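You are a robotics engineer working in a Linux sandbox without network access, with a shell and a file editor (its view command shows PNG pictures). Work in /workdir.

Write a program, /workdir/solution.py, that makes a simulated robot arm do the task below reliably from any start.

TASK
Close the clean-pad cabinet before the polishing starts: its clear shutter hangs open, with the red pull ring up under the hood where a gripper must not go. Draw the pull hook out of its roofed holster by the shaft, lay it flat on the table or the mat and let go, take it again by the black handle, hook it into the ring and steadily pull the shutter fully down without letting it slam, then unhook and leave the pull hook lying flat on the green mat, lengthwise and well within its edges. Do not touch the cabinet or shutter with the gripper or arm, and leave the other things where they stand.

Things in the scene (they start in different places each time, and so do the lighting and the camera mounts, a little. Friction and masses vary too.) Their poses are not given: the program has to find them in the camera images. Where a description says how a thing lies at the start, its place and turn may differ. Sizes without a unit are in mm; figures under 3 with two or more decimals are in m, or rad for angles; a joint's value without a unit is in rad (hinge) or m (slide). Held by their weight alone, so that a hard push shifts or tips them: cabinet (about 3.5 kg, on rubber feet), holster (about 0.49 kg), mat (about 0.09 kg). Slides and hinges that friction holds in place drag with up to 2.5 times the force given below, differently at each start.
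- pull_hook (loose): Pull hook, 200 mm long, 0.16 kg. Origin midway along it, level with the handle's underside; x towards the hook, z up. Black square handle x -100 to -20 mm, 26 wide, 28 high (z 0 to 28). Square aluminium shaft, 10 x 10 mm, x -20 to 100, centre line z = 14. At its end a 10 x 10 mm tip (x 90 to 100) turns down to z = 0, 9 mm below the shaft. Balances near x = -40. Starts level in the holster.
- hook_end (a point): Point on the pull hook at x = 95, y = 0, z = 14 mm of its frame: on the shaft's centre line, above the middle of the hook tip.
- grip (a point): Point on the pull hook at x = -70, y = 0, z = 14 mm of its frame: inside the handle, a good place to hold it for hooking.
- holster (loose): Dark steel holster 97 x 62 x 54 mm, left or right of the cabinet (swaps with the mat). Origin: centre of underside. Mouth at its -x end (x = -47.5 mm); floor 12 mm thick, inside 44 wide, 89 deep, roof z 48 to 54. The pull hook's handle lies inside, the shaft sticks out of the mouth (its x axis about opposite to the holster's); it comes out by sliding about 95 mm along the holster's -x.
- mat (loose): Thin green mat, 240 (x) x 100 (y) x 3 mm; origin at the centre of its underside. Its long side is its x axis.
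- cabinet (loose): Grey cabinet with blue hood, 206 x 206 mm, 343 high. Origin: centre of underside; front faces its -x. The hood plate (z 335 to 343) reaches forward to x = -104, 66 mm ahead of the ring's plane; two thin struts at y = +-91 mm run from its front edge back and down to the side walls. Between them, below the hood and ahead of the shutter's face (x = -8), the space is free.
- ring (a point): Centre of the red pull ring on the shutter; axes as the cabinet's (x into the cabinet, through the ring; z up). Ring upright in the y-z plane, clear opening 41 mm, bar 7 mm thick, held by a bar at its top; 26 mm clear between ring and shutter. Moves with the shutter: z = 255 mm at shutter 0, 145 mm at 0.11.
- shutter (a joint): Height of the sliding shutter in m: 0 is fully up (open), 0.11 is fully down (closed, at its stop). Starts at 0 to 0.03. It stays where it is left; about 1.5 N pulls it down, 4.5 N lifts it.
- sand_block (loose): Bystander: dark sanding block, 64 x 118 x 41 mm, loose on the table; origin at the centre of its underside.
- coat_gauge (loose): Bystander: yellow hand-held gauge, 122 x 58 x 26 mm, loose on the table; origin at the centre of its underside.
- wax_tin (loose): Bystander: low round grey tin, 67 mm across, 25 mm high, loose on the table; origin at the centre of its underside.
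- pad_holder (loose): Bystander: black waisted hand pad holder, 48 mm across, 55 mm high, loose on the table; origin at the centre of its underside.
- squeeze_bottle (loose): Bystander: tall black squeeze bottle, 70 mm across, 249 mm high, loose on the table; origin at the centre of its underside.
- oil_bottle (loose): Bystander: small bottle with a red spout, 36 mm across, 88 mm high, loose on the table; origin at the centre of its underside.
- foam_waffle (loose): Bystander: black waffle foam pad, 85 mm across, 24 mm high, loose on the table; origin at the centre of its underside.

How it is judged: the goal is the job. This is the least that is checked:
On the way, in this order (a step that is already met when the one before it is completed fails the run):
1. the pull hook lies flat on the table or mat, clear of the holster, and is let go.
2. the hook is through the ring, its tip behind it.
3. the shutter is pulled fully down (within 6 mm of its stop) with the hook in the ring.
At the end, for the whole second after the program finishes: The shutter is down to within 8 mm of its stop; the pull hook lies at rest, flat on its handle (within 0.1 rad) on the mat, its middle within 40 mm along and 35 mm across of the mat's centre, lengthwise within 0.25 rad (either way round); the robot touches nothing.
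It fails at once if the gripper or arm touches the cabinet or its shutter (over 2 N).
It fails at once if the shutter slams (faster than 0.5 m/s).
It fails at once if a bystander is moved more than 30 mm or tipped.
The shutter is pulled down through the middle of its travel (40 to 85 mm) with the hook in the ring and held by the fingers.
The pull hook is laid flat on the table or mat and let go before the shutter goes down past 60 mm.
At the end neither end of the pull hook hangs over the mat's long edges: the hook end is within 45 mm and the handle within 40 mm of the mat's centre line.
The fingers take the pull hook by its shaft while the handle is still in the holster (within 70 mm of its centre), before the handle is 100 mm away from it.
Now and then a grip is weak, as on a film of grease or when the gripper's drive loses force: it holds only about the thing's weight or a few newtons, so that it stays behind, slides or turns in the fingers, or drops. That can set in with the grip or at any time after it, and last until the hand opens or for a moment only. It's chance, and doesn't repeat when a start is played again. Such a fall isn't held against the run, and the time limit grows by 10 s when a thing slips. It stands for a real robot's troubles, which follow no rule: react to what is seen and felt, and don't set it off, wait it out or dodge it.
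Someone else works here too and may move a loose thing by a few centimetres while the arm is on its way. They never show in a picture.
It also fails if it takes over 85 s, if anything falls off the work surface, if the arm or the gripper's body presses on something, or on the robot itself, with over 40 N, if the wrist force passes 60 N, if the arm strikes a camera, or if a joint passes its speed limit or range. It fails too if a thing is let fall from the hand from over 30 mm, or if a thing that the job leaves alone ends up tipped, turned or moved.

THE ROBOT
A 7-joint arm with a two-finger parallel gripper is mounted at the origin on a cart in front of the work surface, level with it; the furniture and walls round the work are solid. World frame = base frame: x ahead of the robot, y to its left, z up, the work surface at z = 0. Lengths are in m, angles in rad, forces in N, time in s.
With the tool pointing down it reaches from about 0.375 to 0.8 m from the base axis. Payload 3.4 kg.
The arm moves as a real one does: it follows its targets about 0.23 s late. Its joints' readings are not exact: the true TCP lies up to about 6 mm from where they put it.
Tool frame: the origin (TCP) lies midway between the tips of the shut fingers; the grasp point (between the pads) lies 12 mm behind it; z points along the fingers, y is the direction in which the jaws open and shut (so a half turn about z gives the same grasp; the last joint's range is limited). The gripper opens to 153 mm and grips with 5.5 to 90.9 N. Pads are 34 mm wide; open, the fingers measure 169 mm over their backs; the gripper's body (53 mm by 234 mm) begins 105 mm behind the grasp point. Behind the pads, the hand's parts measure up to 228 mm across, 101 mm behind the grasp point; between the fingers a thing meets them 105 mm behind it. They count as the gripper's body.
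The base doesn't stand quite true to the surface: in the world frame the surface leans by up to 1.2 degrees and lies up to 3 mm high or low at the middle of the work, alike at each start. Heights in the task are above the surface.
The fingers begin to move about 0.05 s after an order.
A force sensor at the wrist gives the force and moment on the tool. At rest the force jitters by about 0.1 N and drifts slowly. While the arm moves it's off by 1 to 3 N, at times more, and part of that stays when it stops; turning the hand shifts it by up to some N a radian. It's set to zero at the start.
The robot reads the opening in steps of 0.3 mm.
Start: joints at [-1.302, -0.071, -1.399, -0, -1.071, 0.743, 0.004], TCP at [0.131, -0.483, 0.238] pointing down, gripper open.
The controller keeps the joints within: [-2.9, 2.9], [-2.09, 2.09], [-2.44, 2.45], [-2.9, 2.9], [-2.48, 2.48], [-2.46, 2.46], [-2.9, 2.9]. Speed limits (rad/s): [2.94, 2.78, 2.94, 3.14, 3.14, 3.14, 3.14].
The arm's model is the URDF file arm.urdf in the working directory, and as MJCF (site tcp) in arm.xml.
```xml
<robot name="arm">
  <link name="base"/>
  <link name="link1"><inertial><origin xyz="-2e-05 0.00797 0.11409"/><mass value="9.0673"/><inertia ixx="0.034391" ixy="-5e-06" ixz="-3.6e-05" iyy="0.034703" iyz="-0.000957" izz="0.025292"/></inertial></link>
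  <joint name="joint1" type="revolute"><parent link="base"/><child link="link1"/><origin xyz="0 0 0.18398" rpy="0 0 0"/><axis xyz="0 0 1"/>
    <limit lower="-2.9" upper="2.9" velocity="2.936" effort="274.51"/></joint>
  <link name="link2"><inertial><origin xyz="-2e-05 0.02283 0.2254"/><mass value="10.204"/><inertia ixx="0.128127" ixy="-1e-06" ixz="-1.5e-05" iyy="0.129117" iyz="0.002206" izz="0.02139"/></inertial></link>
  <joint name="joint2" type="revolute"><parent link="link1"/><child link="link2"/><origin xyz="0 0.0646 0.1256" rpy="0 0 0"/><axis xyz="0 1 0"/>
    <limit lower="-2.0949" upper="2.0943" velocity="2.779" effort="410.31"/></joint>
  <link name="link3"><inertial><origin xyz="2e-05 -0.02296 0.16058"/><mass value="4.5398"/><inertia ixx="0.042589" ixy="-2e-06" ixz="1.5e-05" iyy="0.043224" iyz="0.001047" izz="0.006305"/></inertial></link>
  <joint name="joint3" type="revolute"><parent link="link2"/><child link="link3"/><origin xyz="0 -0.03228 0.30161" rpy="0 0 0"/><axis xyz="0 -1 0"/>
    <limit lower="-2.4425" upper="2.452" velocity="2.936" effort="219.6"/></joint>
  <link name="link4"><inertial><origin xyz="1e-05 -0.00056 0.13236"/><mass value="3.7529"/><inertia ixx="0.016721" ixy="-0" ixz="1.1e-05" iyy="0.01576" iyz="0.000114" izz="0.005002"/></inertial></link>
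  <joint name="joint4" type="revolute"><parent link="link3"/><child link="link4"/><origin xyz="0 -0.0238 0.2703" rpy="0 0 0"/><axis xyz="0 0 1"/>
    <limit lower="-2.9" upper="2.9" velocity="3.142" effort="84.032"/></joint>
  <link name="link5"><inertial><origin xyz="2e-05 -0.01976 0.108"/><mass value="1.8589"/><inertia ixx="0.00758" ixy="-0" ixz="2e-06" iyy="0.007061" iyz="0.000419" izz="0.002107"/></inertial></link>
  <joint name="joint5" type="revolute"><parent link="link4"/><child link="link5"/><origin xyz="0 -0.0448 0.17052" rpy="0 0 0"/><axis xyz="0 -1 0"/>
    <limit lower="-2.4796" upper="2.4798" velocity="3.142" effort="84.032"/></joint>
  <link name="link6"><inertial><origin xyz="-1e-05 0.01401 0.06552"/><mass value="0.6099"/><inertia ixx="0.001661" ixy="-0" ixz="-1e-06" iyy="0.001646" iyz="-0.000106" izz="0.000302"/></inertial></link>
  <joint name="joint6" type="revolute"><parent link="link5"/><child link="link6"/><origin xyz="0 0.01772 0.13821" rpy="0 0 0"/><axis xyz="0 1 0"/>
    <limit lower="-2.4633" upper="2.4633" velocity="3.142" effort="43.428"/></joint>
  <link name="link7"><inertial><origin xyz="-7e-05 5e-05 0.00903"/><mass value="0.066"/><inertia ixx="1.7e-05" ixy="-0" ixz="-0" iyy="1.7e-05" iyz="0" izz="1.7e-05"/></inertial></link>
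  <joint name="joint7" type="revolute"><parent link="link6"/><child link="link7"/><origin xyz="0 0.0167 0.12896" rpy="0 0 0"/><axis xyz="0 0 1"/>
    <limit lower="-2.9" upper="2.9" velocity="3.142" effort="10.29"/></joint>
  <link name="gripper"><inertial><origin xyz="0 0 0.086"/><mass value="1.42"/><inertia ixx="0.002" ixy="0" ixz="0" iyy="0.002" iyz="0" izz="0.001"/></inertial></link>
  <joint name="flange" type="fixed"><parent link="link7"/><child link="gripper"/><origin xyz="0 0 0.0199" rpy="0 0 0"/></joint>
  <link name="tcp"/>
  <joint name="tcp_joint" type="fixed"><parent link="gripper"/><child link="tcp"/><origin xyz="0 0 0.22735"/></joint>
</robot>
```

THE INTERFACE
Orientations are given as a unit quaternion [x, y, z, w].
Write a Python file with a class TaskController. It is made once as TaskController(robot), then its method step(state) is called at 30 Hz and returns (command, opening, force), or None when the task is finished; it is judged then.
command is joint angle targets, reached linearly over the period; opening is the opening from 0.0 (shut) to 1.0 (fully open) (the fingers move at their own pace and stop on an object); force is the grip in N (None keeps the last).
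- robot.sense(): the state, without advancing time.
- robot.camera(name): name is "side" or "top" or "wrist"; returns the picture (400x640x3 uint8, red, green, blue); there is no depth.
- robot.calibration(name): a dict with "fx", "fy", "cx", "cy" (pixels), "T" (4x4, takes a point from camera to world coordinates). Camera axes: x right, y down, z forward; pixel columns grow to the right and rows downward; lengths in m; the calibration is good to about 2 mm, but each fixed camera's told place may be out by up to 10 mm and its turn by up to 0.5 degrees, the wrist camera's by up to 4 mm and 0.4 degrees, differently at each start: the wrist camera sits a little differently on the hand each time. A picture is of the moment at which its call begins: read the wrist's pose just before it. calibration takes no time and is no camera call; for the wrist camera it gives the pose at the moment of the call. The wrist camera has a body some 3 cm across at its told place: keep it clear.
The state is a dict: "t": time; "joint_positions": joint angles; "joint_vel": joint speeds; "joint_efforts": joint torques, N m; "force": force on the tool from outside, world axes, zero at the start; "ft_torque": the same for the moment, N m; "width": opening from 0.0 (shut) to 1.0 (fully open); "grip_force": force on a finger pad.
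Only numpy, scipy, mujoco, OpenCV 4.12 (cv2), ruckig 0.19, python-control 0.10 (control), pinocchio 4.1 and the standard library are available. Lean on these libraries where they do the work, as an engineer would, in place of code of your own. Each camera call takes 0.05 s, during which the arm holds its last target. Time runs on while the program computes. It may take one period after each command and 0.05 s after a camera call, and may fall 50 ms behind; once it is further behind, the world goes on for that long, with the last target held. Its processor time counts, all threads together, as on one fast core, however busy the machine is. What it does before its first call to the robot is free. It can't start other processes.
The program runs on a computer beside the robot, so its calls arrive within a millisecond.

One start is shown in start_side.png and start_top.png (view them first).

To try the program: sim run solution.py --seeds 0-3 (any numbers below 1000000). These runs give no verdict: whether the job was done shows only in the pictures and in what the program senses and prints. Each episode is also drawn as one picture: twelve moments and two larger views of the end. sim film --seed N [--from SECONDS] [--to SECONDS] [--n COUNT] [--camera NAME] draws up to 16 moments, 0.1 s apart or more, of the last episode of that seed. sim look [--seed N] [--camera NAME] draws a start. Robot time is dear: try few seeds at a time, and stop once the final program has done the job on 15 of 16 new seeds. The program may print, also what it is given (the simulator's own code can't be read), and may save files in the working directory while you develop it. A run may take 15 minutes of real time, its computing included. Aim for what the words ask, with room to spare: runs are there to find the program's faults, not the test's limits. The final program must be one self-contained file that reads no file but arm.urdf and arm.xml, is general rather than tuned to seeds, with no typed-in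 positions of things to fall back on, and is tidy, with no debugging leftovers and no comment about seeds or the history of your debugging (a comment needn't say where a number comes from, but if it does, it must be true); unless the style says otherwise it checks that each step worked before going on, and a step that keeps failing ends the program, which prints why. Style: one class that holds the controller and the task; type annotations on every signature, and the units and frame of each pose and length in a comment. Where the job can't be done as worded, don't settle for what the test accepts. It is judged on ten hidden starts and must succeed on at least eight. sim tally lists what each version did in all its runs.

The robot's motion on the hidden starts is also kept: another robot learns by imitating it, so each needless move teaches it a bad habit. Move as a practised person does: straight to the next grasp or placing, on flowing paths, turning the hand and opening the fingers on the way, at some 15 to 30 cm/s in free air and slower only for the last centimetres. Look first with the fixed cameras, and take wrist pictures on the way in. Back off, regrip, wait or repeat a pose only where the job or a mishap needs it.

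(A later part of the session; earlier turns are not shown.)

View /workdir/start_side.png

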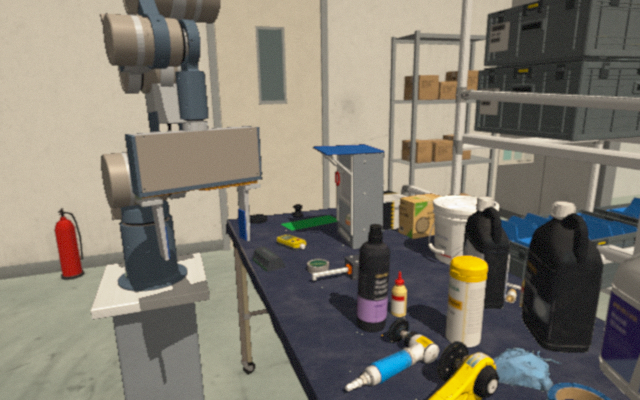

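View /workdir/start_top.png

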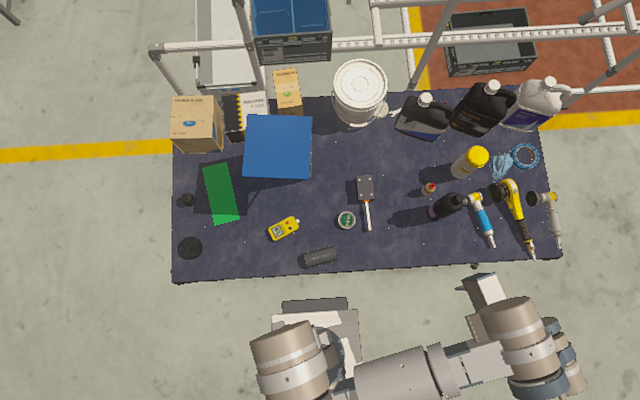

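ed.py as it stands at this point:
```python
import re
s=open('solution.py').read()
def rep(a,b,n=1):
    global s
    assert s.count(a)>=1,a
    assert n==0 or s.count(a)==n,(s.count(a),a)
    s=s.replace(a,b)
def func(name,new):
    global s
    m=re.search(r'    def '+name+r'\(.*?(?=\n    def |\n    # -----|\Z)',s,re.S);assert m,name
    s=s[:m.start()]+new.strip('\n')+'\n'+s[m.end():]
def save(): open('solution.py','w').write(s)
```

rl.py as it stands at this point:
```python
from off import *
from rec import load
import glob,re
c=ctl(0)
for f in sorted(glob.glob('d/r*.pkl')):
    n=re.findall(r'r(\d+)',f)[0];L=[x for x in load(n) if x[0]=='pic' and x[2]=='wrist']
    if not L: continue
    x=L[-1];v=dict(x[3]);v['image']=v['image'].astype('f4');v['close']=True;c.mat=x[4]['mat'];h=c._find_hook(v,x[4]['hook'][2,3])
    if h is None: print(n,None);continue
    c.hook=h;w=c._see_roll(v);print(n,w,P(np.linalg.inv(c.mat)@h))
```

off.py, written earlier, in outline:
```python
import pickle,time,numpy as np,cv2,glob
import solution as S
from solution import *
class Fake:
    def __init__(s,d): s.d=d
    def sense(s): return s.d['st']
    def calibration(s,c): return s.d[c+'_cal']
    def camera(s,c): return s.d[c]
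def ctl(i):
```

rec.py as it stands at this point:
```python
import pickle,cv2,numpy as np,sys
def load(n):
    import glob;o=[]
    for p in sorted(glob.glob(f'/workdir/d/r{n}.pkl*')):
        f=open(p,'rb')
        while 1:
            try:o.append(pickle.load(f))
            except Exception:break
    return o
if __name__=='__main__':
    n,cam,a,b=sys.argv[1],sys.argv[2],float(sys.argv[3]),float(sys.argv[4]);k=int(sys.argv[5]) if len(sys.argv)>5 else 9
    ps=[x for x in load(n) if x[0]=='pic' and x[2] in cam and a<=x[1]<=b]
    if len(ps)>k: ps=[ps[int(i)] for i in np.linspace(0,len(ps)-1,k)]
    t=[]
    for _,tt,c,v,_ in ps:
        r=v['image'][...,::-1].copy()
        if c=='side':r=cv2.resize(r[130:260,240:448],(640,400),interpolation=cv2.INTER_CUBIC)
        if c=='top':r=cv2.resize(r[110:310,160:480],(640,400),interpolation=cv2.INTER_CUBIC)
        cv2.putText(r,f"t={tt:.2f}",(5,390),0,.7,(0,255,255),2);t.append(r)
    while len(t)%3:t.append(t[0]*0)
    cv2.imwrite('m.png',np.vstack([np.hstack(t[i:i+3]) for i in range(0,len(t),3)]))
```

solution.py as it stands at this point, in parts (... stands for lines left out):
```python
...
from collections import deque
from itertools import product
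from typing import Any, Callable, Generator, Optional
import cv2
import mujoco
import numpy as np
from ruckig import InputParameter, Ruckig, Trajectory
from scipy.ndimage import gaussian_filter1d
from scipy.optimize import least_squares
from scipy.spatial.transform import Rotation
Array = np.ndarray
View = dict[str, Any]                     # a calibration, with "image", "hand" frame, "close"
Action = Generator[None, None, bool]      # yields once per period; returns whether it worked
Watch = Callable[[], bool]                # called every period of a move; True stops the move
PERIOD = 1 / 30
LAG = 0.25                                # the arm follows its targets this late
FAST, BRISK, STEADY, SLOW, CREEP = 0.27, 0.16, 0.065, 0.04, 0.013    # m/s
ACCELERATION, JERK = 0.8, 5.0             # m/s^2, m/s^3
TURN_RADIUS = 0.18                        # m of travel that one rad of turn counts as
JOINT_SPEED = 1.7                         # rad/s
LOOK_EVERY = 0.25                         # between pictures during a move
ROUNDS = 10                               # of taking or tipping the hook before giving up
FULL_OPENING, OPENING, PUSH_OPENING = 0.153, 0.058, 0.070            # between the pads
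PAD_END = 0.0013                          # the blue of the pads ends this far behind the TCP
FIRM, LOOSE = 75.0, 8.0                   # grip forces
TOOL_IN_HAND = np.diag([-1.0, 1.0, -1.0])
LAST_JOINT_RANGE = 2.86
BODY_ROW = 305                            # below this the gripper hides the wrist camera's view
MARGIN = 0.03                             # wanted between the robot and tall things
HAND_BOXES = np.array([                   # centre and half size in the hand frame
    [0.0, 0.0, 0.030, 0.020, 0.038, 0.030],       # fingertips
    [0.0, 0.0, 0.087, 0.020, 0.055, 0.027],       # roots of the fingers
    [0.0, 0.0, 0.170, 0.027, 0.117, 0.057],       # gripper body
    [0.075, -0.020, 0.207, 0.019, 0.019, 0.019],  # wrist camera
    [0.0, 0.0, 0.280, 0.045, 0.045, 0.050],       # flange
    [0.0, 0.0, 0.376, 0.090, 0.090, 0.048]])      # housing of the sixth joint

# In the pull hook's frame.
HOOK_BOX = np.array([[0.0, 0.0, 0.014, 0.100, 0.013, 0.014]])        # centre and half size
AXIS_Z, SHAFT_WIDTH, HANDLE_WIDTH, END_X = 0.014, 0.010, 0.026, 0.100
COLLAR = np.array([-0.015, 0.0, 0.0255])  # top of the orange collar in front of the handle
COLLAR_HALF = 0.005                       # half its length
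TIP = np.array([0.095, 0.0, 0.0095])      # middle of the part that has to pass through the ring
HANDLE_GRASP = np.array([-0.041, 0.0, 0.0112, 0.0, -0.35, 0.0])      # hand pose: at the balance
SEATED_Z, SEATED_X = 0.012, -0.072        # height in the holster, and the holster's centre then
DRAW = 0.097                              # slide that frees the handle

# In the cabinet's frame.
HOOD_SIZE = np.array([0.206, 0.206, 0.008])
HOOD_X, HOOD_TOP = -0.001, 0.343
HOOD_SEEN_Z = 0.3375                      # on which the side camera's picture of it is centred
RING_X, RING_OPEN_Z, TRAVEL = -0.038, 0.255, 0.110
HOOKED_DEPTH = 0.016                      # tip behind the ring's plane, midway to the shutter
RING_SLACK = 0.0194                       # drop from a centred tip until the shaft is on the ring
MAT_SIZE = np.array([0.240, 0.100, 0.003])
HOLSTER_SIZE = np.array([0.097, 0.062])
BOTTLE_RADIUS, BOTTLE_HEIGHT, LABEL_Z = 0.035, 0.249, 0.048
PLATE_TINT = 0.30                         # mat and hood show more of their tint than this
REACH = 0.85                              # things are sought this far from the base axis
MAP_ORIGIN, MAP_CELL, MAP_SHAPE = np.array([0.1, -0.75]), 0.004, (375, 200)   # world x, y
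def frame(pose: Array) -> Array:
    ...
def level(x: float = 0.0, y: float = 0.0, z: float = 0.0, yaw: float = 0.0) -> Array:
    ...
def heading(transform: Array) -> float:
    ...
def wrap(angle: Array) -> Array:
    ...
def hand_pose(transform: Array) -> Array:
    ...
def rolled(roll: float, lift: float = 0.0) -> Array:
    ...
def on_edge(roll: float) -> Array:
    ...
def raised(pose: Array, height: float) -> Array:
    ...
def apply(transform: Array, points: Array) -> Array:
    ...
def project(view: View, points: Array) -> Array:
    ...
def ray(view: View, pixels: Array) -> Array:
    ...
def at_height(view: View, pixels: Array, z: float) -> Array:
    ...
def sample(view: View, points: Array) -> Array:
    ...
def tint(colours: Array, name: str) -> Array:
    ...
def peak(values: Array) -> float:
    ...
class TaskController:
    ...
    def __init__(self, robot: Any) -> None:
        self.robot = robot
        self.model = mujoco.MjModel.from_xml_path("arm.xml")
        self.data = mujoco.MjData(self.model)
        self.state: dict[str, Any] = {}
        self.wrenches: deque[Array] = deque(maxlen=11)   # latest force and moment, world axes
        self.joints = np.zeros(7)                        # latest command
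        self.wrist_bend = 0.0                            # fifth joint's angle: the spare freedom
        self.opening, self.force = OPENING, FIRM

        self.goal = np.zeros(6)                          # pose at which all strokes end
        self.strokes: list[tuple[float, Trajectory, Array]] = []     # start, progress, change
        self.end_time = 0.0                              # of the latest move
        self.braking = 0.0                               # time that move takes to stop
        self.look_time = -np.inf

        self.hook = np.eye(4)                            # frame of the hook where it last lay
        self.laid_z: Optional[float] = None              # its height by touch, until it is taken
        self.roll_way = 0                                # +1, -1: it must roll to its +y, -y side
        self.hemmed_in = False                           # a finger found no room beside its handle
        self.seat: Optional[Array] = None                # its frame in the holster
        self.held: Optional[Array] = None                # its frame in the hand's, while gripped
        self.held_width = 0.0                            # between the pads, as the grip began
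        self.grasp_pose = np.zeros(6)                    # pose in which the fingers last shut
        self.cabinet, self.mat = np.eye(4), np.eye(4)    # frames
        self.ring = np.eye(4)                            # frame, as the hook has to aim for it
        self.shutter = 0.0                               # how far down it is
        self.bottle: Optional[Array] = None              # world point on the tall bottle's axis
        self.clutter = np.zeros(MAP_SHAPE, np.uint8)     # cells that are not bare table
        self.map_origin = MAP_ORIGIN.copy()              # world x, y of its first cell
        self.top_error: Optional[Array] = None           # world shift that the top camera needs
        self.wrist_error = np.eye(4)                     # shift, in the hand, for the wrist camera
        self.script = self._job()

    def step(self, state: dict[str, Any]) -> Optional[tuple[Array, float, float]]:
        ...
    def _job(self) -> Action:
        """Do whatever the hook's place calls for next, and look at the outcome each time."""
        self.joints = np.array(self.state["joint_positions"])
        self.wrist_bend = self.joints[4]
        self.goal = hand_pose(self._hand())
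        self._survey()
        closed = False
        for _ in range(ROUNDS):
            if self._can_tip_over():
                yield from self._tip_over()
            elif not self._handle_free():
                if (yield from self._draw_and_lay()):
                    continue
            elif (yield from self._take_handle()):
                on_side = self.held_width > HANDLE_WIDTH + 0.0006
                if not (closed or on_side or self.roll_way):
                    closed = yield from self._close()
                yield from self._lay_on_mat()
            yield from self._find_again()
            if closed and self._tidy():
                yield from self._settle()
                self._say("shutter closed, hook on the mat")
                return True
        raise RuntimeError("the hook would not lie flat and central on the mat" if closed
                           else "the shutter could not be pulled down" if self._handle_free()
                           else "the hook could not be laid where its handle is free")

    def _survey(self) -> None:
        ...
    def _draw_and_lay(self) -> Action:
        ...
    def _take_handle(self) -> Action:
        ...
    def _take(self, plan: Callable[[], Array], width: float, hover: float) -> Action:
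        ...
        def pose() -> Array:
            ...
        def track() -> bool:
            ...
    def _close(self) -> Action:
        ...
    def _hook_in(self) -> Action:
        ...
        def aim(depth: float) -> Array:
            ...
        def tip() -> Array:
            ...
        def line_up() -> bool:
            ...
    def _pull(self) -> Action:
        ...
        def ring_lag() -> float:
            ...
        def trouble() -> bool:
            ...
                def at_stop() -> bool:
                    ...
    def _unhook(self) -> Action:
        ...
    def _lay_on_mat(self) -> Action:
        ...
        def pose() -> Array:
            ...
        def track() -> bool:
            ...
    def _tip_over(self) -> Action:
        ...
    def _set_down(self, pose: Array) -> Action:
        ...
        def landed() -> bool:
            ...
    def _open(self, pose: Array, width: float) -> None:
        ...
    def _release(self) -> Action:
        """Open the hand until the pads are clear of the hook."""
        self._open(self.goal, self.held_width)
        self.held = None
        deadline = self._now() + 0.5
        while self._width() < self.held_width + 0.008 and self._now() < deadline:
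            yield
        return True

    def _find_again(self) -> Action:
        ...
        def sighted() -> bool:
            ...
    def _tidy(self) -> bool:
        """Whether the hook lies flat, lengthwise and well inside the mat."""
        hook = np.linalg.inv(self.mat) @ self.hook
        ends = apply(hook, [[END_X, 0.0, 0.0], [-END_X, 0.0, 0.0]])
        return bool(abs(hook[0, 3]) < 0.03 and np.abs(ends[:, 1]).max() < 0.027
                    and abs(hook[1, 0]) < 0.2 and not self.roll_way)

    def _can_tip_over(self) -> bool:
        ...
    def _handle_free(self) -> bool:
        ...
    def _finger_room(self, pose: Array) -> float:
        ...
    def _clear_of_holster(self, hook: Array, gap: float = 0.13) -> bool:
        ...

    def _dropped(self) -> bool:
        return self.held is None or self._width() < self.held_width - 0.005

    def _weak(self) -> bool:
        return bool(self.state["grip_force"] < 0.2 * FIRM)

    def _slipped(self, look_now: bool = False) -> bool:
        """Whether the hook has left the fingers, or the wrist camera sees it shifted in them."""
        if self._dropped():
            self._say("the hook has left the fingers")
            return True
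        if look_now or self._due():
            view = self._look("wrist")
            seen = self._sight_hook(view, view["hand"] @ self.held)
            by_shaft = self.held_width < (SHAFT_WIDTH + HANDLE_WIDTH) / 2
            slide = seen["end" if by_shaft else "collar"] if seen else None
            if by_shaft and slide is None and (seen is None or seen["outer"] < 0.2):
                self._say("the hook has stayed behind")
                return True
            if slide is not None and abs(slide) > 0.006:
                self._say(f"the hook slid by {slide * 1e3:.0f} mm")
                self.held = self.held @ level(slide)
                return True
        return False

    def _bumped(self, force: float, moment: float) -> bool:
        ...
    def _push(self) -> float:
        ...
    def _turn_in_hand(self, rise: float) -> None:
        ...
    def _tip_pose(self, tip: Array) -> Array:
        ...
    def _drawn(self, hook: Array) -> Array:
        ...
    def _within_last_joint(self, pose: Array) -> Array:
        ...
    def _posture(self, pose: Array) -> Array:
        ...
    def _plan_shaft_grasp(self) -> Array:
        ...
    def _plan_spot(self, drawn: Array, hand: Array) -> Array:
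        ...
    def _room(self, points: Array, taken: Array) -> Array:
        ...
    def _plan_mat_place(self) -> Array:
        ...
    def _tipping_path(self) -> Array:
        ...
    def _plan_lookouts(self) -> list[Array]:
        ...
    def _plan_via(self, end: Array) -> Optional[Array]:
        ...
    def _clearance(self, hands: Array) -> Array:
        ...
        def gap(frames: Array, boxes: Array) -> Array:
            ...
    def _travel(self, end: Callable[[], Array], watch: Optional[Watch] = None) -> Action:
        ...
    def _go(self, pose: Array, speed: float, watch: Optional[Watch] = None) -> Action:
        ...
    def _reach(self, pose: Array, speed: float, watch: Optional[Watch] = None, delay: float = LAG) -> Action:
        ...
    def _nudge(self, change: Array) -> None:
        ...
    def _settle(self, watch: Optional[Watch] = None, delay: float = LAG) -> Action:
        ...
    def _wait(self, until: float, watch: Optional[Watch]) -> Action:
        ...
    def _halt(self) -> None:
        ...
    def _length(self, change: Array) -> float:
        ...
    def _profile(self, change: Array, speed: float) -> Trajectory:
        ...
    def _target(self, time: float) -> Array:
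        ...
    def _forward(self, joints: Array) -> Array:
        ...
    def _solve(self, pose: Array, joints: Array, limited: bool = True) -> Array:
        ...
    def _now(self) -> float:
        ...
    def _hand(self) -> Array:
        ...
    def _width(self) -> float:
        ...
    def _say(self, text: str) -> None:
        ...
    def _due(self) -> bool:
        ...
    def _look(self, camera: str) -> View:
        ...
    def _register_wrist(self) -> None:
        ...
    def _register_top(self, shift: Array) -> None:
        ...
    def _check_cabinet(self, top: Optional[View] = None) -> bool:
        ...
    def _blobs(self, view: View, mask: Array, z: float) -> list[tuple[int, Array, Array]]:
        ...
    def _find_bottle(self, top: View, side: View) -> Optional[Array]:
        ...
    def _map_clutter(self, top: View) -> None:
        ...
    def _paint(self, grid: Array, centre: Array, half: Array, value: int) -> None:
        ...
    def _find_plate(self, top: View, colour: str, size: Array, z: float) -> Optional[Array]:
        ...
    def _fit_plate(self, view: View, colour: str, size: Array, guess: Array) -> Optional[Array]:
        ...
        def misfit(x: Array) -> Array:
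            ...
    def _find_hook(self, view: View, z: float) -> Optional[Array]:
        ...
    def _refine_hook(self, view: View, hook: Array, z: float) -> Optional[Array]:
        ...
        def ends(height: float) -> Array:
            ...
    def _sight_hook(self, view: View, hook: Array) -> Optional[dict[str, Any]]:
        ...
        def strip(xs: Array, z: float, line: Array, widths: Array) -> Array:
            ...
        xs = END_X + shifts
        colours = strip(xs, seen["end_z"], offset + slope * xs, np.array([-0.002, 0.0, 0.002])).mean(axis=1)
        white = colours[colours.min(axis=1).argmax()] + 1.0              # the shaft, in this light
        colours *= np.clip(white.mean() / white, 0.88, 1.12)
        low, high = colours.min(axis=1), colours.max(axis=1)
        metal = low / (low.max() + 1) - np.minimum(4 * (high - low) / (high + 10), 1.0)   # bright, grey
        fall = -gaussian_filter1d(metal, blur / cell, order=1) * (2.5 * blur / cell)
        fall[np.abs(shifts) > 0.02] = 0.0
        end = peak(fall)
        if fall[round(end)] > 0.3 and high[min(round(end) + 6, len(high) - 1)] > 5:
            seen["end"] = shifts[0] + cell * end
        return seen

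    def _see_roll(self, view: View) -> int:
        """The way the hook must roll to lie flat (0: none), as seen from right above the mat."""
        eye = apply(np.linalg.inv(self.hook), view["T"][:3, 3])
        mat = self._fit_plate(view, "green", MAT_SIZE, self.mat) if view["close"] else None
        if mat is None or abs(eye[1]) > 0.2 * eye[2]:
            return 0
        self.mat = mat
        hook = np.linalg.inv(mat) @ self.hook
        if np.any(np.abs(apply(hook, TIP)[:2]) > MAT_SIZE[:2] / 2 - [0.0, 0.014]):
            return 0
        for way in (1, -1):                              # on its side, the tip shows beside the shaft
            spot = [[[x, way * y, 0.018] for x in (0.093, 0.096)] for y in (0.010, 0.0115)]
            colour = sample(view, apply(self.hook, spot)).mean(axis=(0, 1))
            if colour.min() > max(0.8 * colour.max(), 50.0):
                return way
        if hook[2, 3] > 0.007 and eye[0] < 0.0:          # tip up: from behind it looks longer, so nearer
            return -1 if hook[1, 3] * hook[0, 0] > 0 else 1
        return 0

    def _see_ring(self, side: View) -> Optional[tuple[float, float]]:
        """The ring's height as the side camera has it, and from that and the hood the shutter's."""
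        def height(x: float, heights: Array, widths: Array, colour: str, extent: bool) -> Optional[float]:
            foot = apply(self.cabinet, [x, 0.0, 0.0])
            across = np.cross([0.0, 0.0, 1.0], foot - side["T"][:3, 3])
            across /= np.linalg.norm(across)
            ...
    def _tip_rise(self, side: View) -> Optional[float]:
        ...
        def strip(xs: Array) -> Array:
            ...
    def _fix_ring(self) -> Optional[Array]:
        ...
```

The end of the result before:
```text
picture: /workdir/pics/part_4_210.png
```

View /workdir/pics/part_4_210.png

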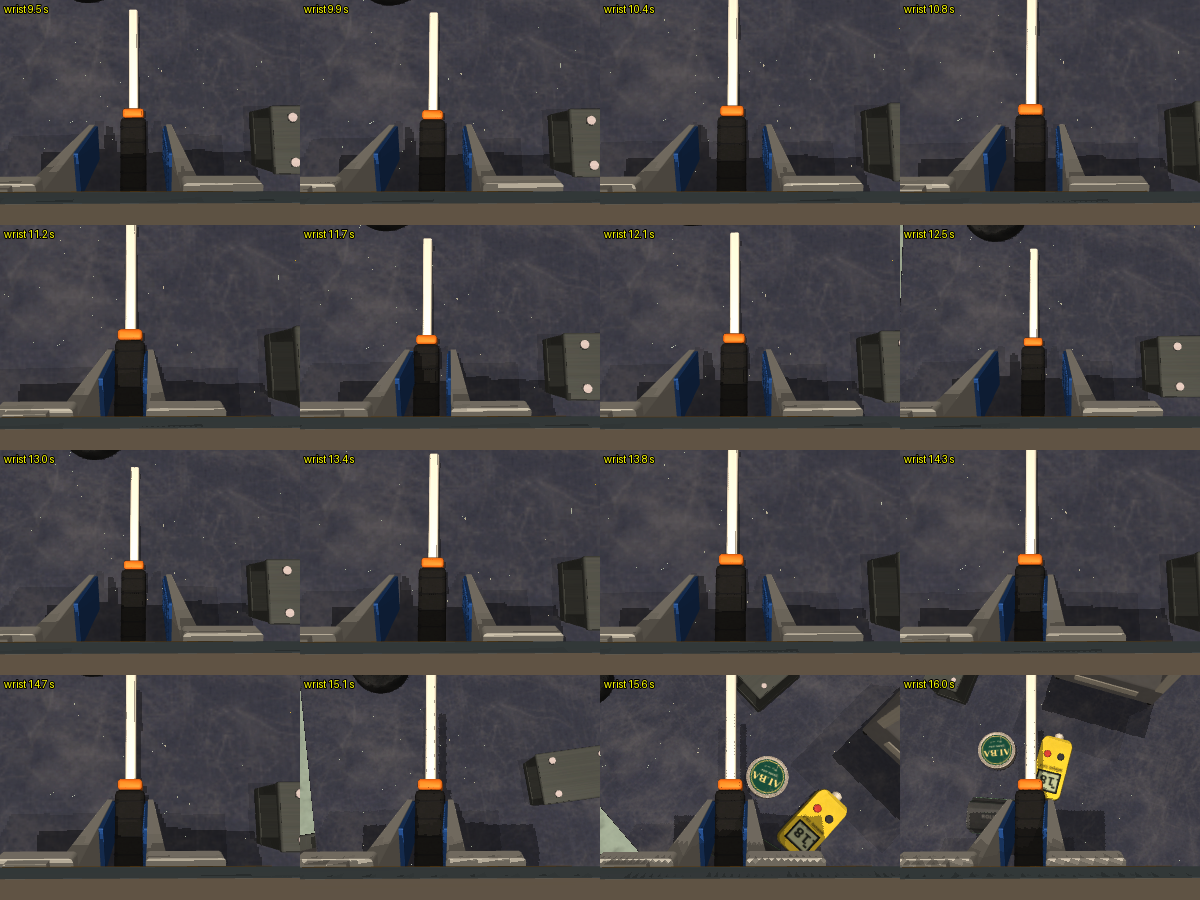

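```bash
cd /workdir && md5sum solution.py; sim run solution.py --seeds 215-218; sim run solution.py --seeds 219-222
```

```text
b767626b6e51dbcac15a5067603ba22e  solution.py
seed 215: ran (24.63 s)
  peaks (forces smoothed over 0.04 s; joint_speed as a share of its limit): {'wrist_N': 9.48, 'joint_speed': 0.55}
  printed:
    23.3 s: shutter closed, hook on the mat
seed 216: ran (24.02 s)
  peaks (forces smoothed over 0.04 s; joint_speed as a share of its limit): {'wrist_N': 21.95, 'joint_speed': 0.55}
  printed:
    22.7 s: shutter closed, hook on the mat
seed 217: ran (23.22 s)
  peaks (forces smoothed over 0.04 s; joint_speed as a share of its limit): {'wrist_N': 17.97, 'joint_speed': 0.53}
  printed:
    21.9 s: shutter closed, hook on the mat
seed 218: ran (23.43 s)
  peaks (forces smoothed over 0.04 s; joint_speed as a share of its limit): {'wrist_N': 17.21, 'joint_speed': 0.49}
  printed:
    22.1 s: shutter closed, hook on the mat
seed 215 drawn, picture: /workdir/pics/film_104_215.png
seed 216 drawn, picture: /workdir/pics/film_104_216.png
seed 217 drawn, picture: /workdir/pics/film_104_217.png
seed 218 drawn, picture: /workdir/pics/film_104_218.png
4 run
seed 219: ran (27.8 s)
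  peaks (forces smoothed over 0.04 s; joint_speed as a share of its limit): {'wrist_N': 22.39, 'joint_speed': 0.51}
  printed:
    5.8 s: the hook has stayed behind
    26.5 s: shutter closed, hook on the mat
seed 220: ran (23.4 s)
  peaks (forces smoothed over 0.04 s; joint_speed as a share of its limit): {'wrist_N': 16.0, 'joint_speed': 0.49}
  printed:
    22.1 s: shutter closed, hook on the mat
seed 221: ran (48.4 s)
  peaks (forces smoothed over 0.04 s; joint_speed as a share of its limit): {'wrist_N': 18.5, 'joint_speed': 0.54}
  printed:
    11.5 s: the hook slid by -23 mm
    15.8 s: the hook has rolled over
    35.5 s: the hook has rolled over
    44.0 s: the hook has rolled over
    47.1 s: giving up: the shutter could not be pulled down
seed 222: ran (23.0 s)
  peaks (forces smoothed over 0.04 s; joint_speed as a share of its limit): {'wrist_N': 10.7, 'joint_speed': 0.52}
  printed:
    21.7 s: shutter closed, hook on the mat
seed 219 drawn, picture: /workdir/pics/film_108_219.png
seed 220 drawn, picture: /workdir/pics/film_108_220.png
seed 221 drawn, picture: /workdir/pics/film_108_221.png
seed 222 drawn, picture: /workdir/pics/film_108_222.png
4 run
```

```bash
cd /workdir && sim film --seed 221 --from 10.6 --to 18.1 --n 16 --camera wrist;sim film --seed 221 --from 18 --to 47 --n 16 --camera wrist; sim film --seed 219 --from 4.8 --to 9.3 --n 12 --camera wrist
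```

View /workdir/pics/part_5_221.png

View /workdir/pics/part_6_221.png

View /workdir/pics/part_7_219.png

View /workdir/pics/film_108_221.png

```text
picture: /workdir/pics/part_5_221.png
picture: /workdir/pics/part_6_221.png
picture: /workdir/pics/part_7_219.png
```

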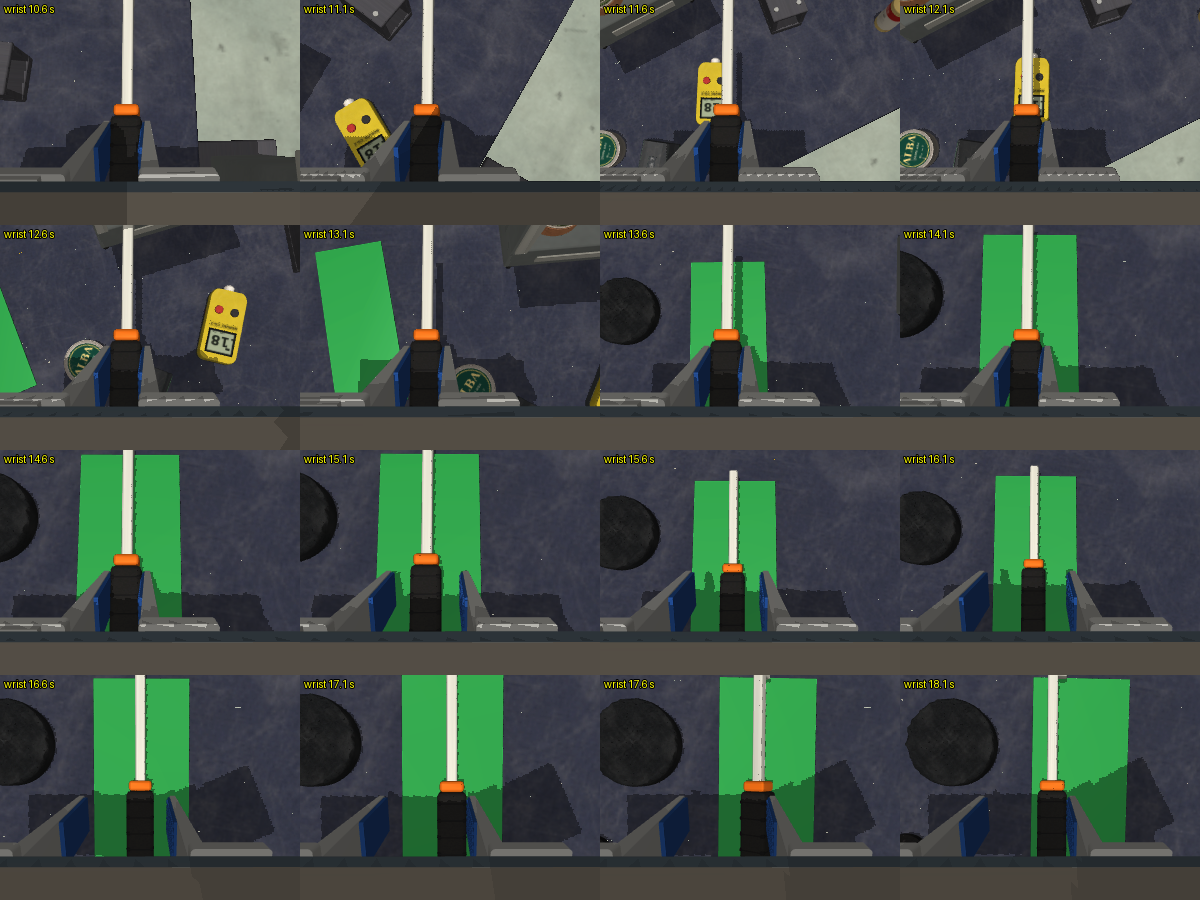

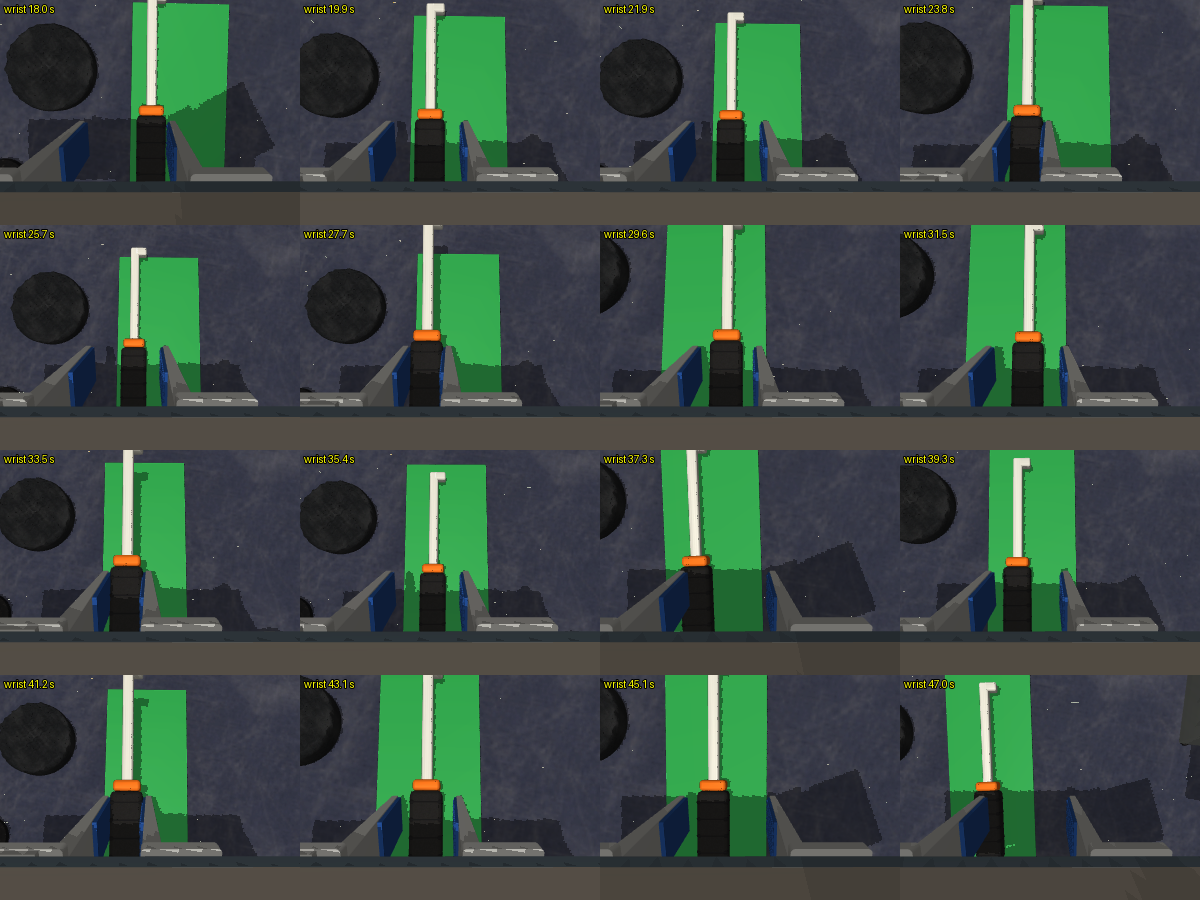

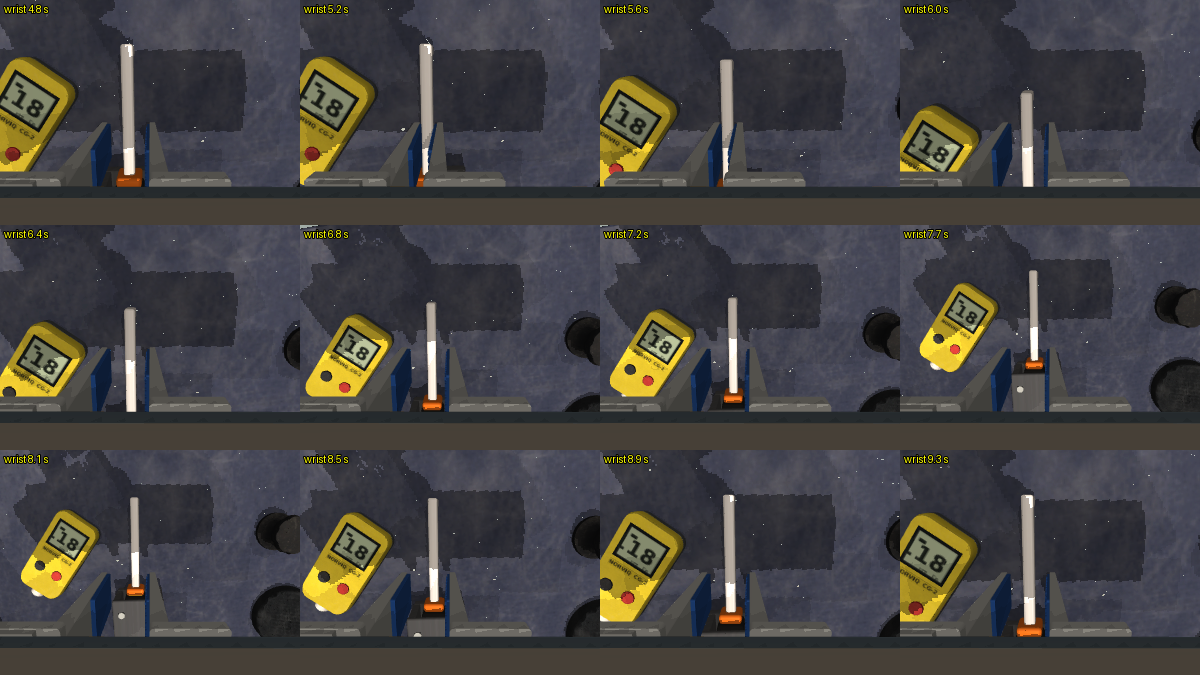

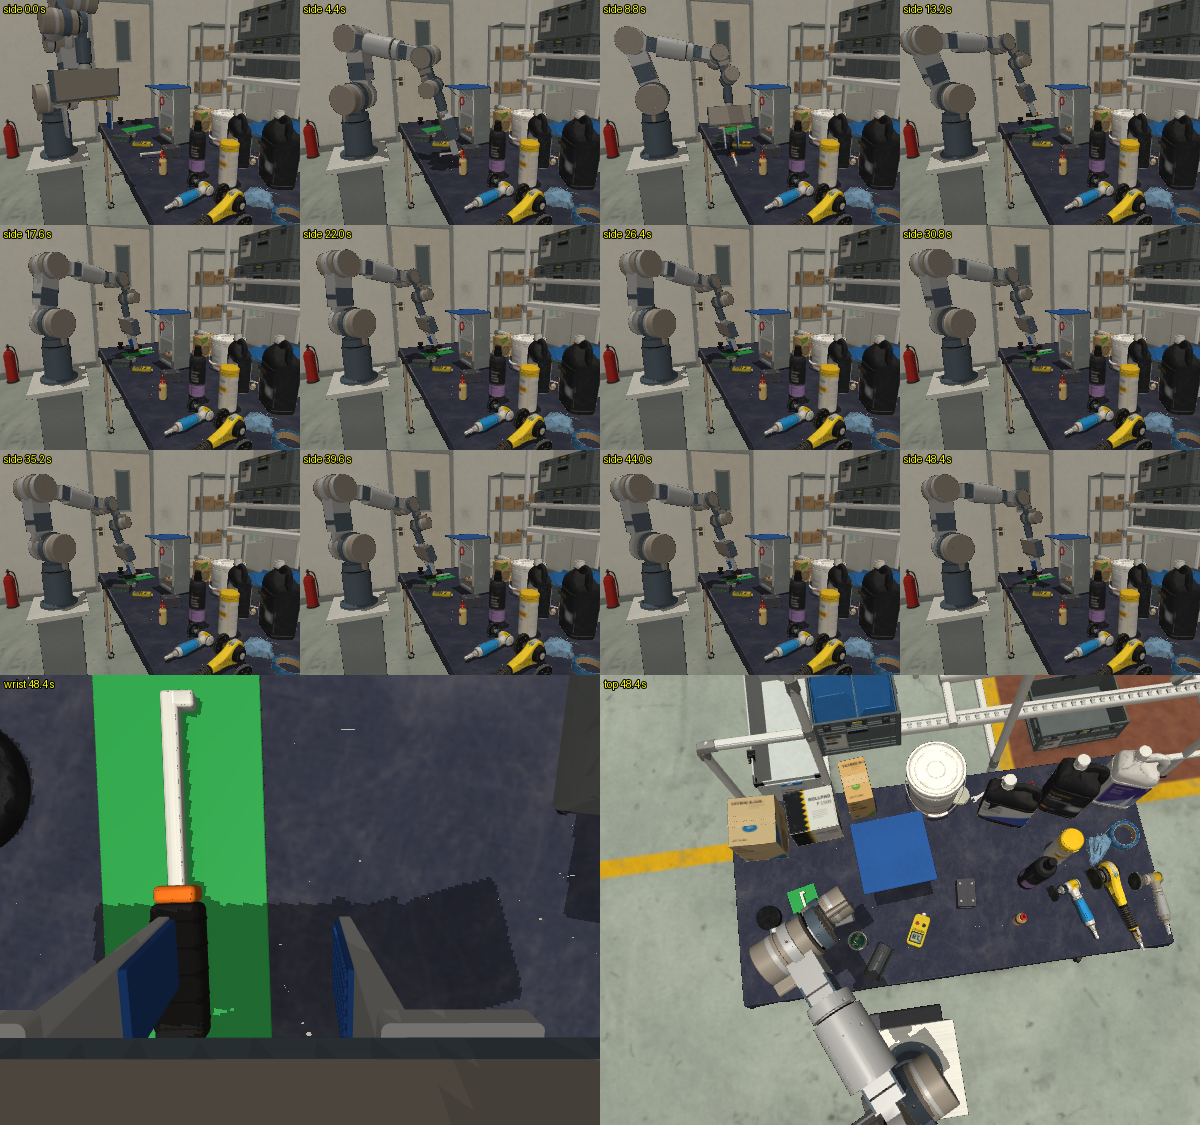

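```bash
cd /workdir && cp solution.py bak18.py && cat > e19.py <<'EOF'
from ed import *
func('_slipped','''
    def _slipped(self, look_now: bool = False) -> bool:
        """Whether the hook has left the fingers, or two wrist pictures show it shifted in them."""
        if self._dropped():
            self._say("the hook has left the fingers")
            return True
        if not (look_now or self._due()) or abs(self._see_slide()) < 0.006:
            return False
        slide = self._see_slide()
        if abs(slide) < 0.006:
            return False
        self._say("the hook has slid in the fingers")
        self.held = self.held @ level(slide)
        return True
''')
rep('''    def _see_roll(''','''    def _see_slide(self) -> float:
        """How far the wrist camera sees the held hook shifted along its x; 0 if it cannot tell."""
        view = self._look("wrist")
        seen = self._sight_hook(view, view["hand"] @ self.held)
        if self.held_width > (SHAFT_WIDTH + HANDLE_WIDTH) / 2:
            in_line = seen is not None and abs(seen["offset"]) < 0.004 and abs(seen["slope"]) < 0.04
            return seen["collar"] if in_line and seen["collar"] is not None else 0.0
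        if seen is not None and seen["end"] is not None:
            return seen["end"]
        return -END_SEARCH if seen is None or seen["outer"] < 0.2 else 0.0

    def _see_roll(''')
rep("fall[np.abs(shifts) > 0.02] = 0.0","fall[np.abs(shifts) > END_SEARCH] = 0.0")
rep("TIP = np.array(","END_SEARCH = 0.02                         # the shaft's end is sought this far from END_X\nTIP = np.array(")
func('_see_roll','''
    def _see_roll(self, view: View) -> int:
        """The way the hook must roll to lie flat (0: none), as seen from right above the mat."""
        eye = apply(np.linalg.inv(self.hook), view["T"][:3, 3])
        mat = self._fit_plate(view, "green", MAT_SIZE, self.mat) if view["close"] else None
        if mat is None:
            return 0
        self.mat = mat
        if not self.fell or abs(eye[1]) > 0.2 * eye[2]:
            return 0
        spots = [[[x, way * y, 0.018] for x in (0.093, 0.096) for y in (0.010, 0.0115)] for way in (1, 0, -1)]
        left, shaft, right = sample(view, apply(self.hook, spots)).mean(axis=1)
        for way, near, far in ((1, left, right), (-1, right, left)):     # on its side, the tip sticks out
            if near.min() > 0.8 * shaft.min() and tint(far, "green") > PLATE_TINT:
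                return way
        hook = np.linalg.inv(mat) @ self.hook
        if tint(np.array([left, right]), "green").min() > PLATE_TINT and hook[2, 3] > 0.007 and eye[0] < 0.0:
            return -1 if hook[1, 3] * hook[0, 0] > 0 else 1     # tip up: it looks longer, so nearer
        return 0
''')
rep('''        self.roll_way = 0    ''','''        self.fell = False                                # it has left the hand without being set down
        self.roll_way = 0    ''')
rep('''        self._open(self.goal, self.held_width)
''','''        self._open(self.goal, self.held_width)
        self.fell = self.fell or self.laid_z is None
''')
rep("abs(hook[0, 3]) < 0.03 and","abs(hook[0, 3]) < 0.02 and")
rep('''                on_side = self.held_width > HANDLE_WIDTH + 0.0006
''','''                on_side = self.fell and self.held_width > HANDLE_WIDTH + 0.0006
''')
save()
EOF
python3 e19.py; sed -i 's/^c=ctl(0)/c=ctl(0);c.fell=True/' rl.py; python3 rl.py | grep -v " 0 \["; sim run dev.py --seeds 221; cat > fb.py <<'EOF'
from off import *
from rec import load
import re
c=ctl(0)
for f in sorted(glob.glob('d/r*.pkl')):
    n=re.findall(r'r(\d+)',f)[0];o=[]
    for x in load(n):
        if x[0]=='pic' and x[2]=='wrist' and x[4]['held'] is not None and x[4]['held'][0,3]>0:
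            v=dict(x[3]);v['image']=v['image'].astype('f4');v['close']=True
            s=c._sight_hook(v,v['hand']@x[4]['held'])
            o.append([x[1]]+([np.nan]*3 if s is None else [np.nan if s['collar'] is None else s['collar']*1e3,s['offset']*1e3,s['slope']*100]))
    if o:
        o=np.array(o);m=np.nanmedian(o,0);print(n,len(o),m[1:].round(1),[r.round(1).tolist() for r in o if not (np.abs(r-m)[1:]<2.5).all()])
EOF
python3 fb.py
```

```text
21525454 -1 [ 0.7 -0.6  2.   0.6]
21526299 None
seed 221: ran (30.87 s)
  peaks (forces smoothed over 0.04 s; joint_speed as a share of its limit): {'wrist_N': 18.28, 'joint_speed': 0.54}
  printed:
    record 24689472
    11.6 s: the hook has slid in the fingers
      _hook_in 9.7-11.6 False hook [ 363.6 -230.8   -7.6  -97.9] sh 2.0 ring [606.2 -48.9 253.    3.3] w 25.5
      _find_again 14.9-15.8 True hook [575.1 276.8   6.1   8.9] sh 2.0 ring [606.2 -48.9 253.    3.3] w 25.5
      _pull 22.0-24.5 True hook [575.1 277.    5.6   8.9] sh 108.8 ring [607.9 -49.7 138.7   3.3] w 25.5
      _find_again 28.6-29.4 True hook [554.2 273.9   5.    8.8] sh 108.8 ring [607.9 -49.7 138.7   3.3] w 25.5
    29.6 s: shutter closed, hook on the mat
seed 221 drawn, picture: /workdir/pics/film_109_221.png
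1 run
0 13 [-1.3  0.7  0.1] []
20719492 14 [0.4 0.6 0.1] []
20719626 15 [-0.   0.5 -0.1] []
20820509 16 [0.1 0.6 0.1] []
21029913 15 [-0.2  0.5 -0.3] []
21029915 4 [ 0.2  0.6 -0.2] []
21029920 13 [-0.2  0.3 -0.2] []
21108802 13 [0.1 0.9 0.2] []
21108932 12 [ 0.3  0.5 -0. ] []
21113394 14 [-0.5  0.7  0.1] []
21114250 13 [-0.3  0.8  0. ] []
21331831 14 [-0.3  0.9  0.1] []
21332266 13 [0.  0.7 0.1] []
21333264 29 [-0.2  0.9  0.2] []
21334331 15 [-0.2  0.8  0.2] []
21525454 19 [-0.2  0.3  0.3] []
21526299 6 [-0.3  0.9  0.1] []
21527530 16 [-0.3  0.8  0.1] []
21528105 18 [-0.2  0.7  0.1] [[10.7, -5.8, -5.1, -2.9]]
21768207 6 [-0.3  0.9  0.1] []
21768949 21 [-0.3  0.7  0.1] [[18.2, -7.2, -5.1, -1.8], [18.4, nan, nan, nan]]
22031776 21 [-0.2  0.8  0.1] []
22210467 13 [ 0.2  0.5 -0. ] []
22316627 15 [ 0.3  0.5 -0.1] []
22988726 14 [-0.3  0.7  0.1] []
23290383 13 [ 0.3  0.4 -0.1] []
23290421 13 [-0.3  0.5 -0. ] []
24101789 13 [ 0.3  0.4 -0.1] []
24196260 13 [ 0.1  0.4 -0.1] []
24689472 30 [0.1 0.9 0.1] [[11.4, -23.1, 1.0, 0.2], [11.5, -23.0, 1.1, 0.1], [12.1, 3.8, 0.9, 0.5], [12.4, 22.9, 1.1, 0.2], [12.6, 23.1, 1.0, 0.2], [12.9, 23.1, 1.0, 0.3], [13.2, 23.0, 1.0, 0.2], [13.5, 23.2, 1.0, 0.1], [13.8, 23.2, 1.0, 0.1]]
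```

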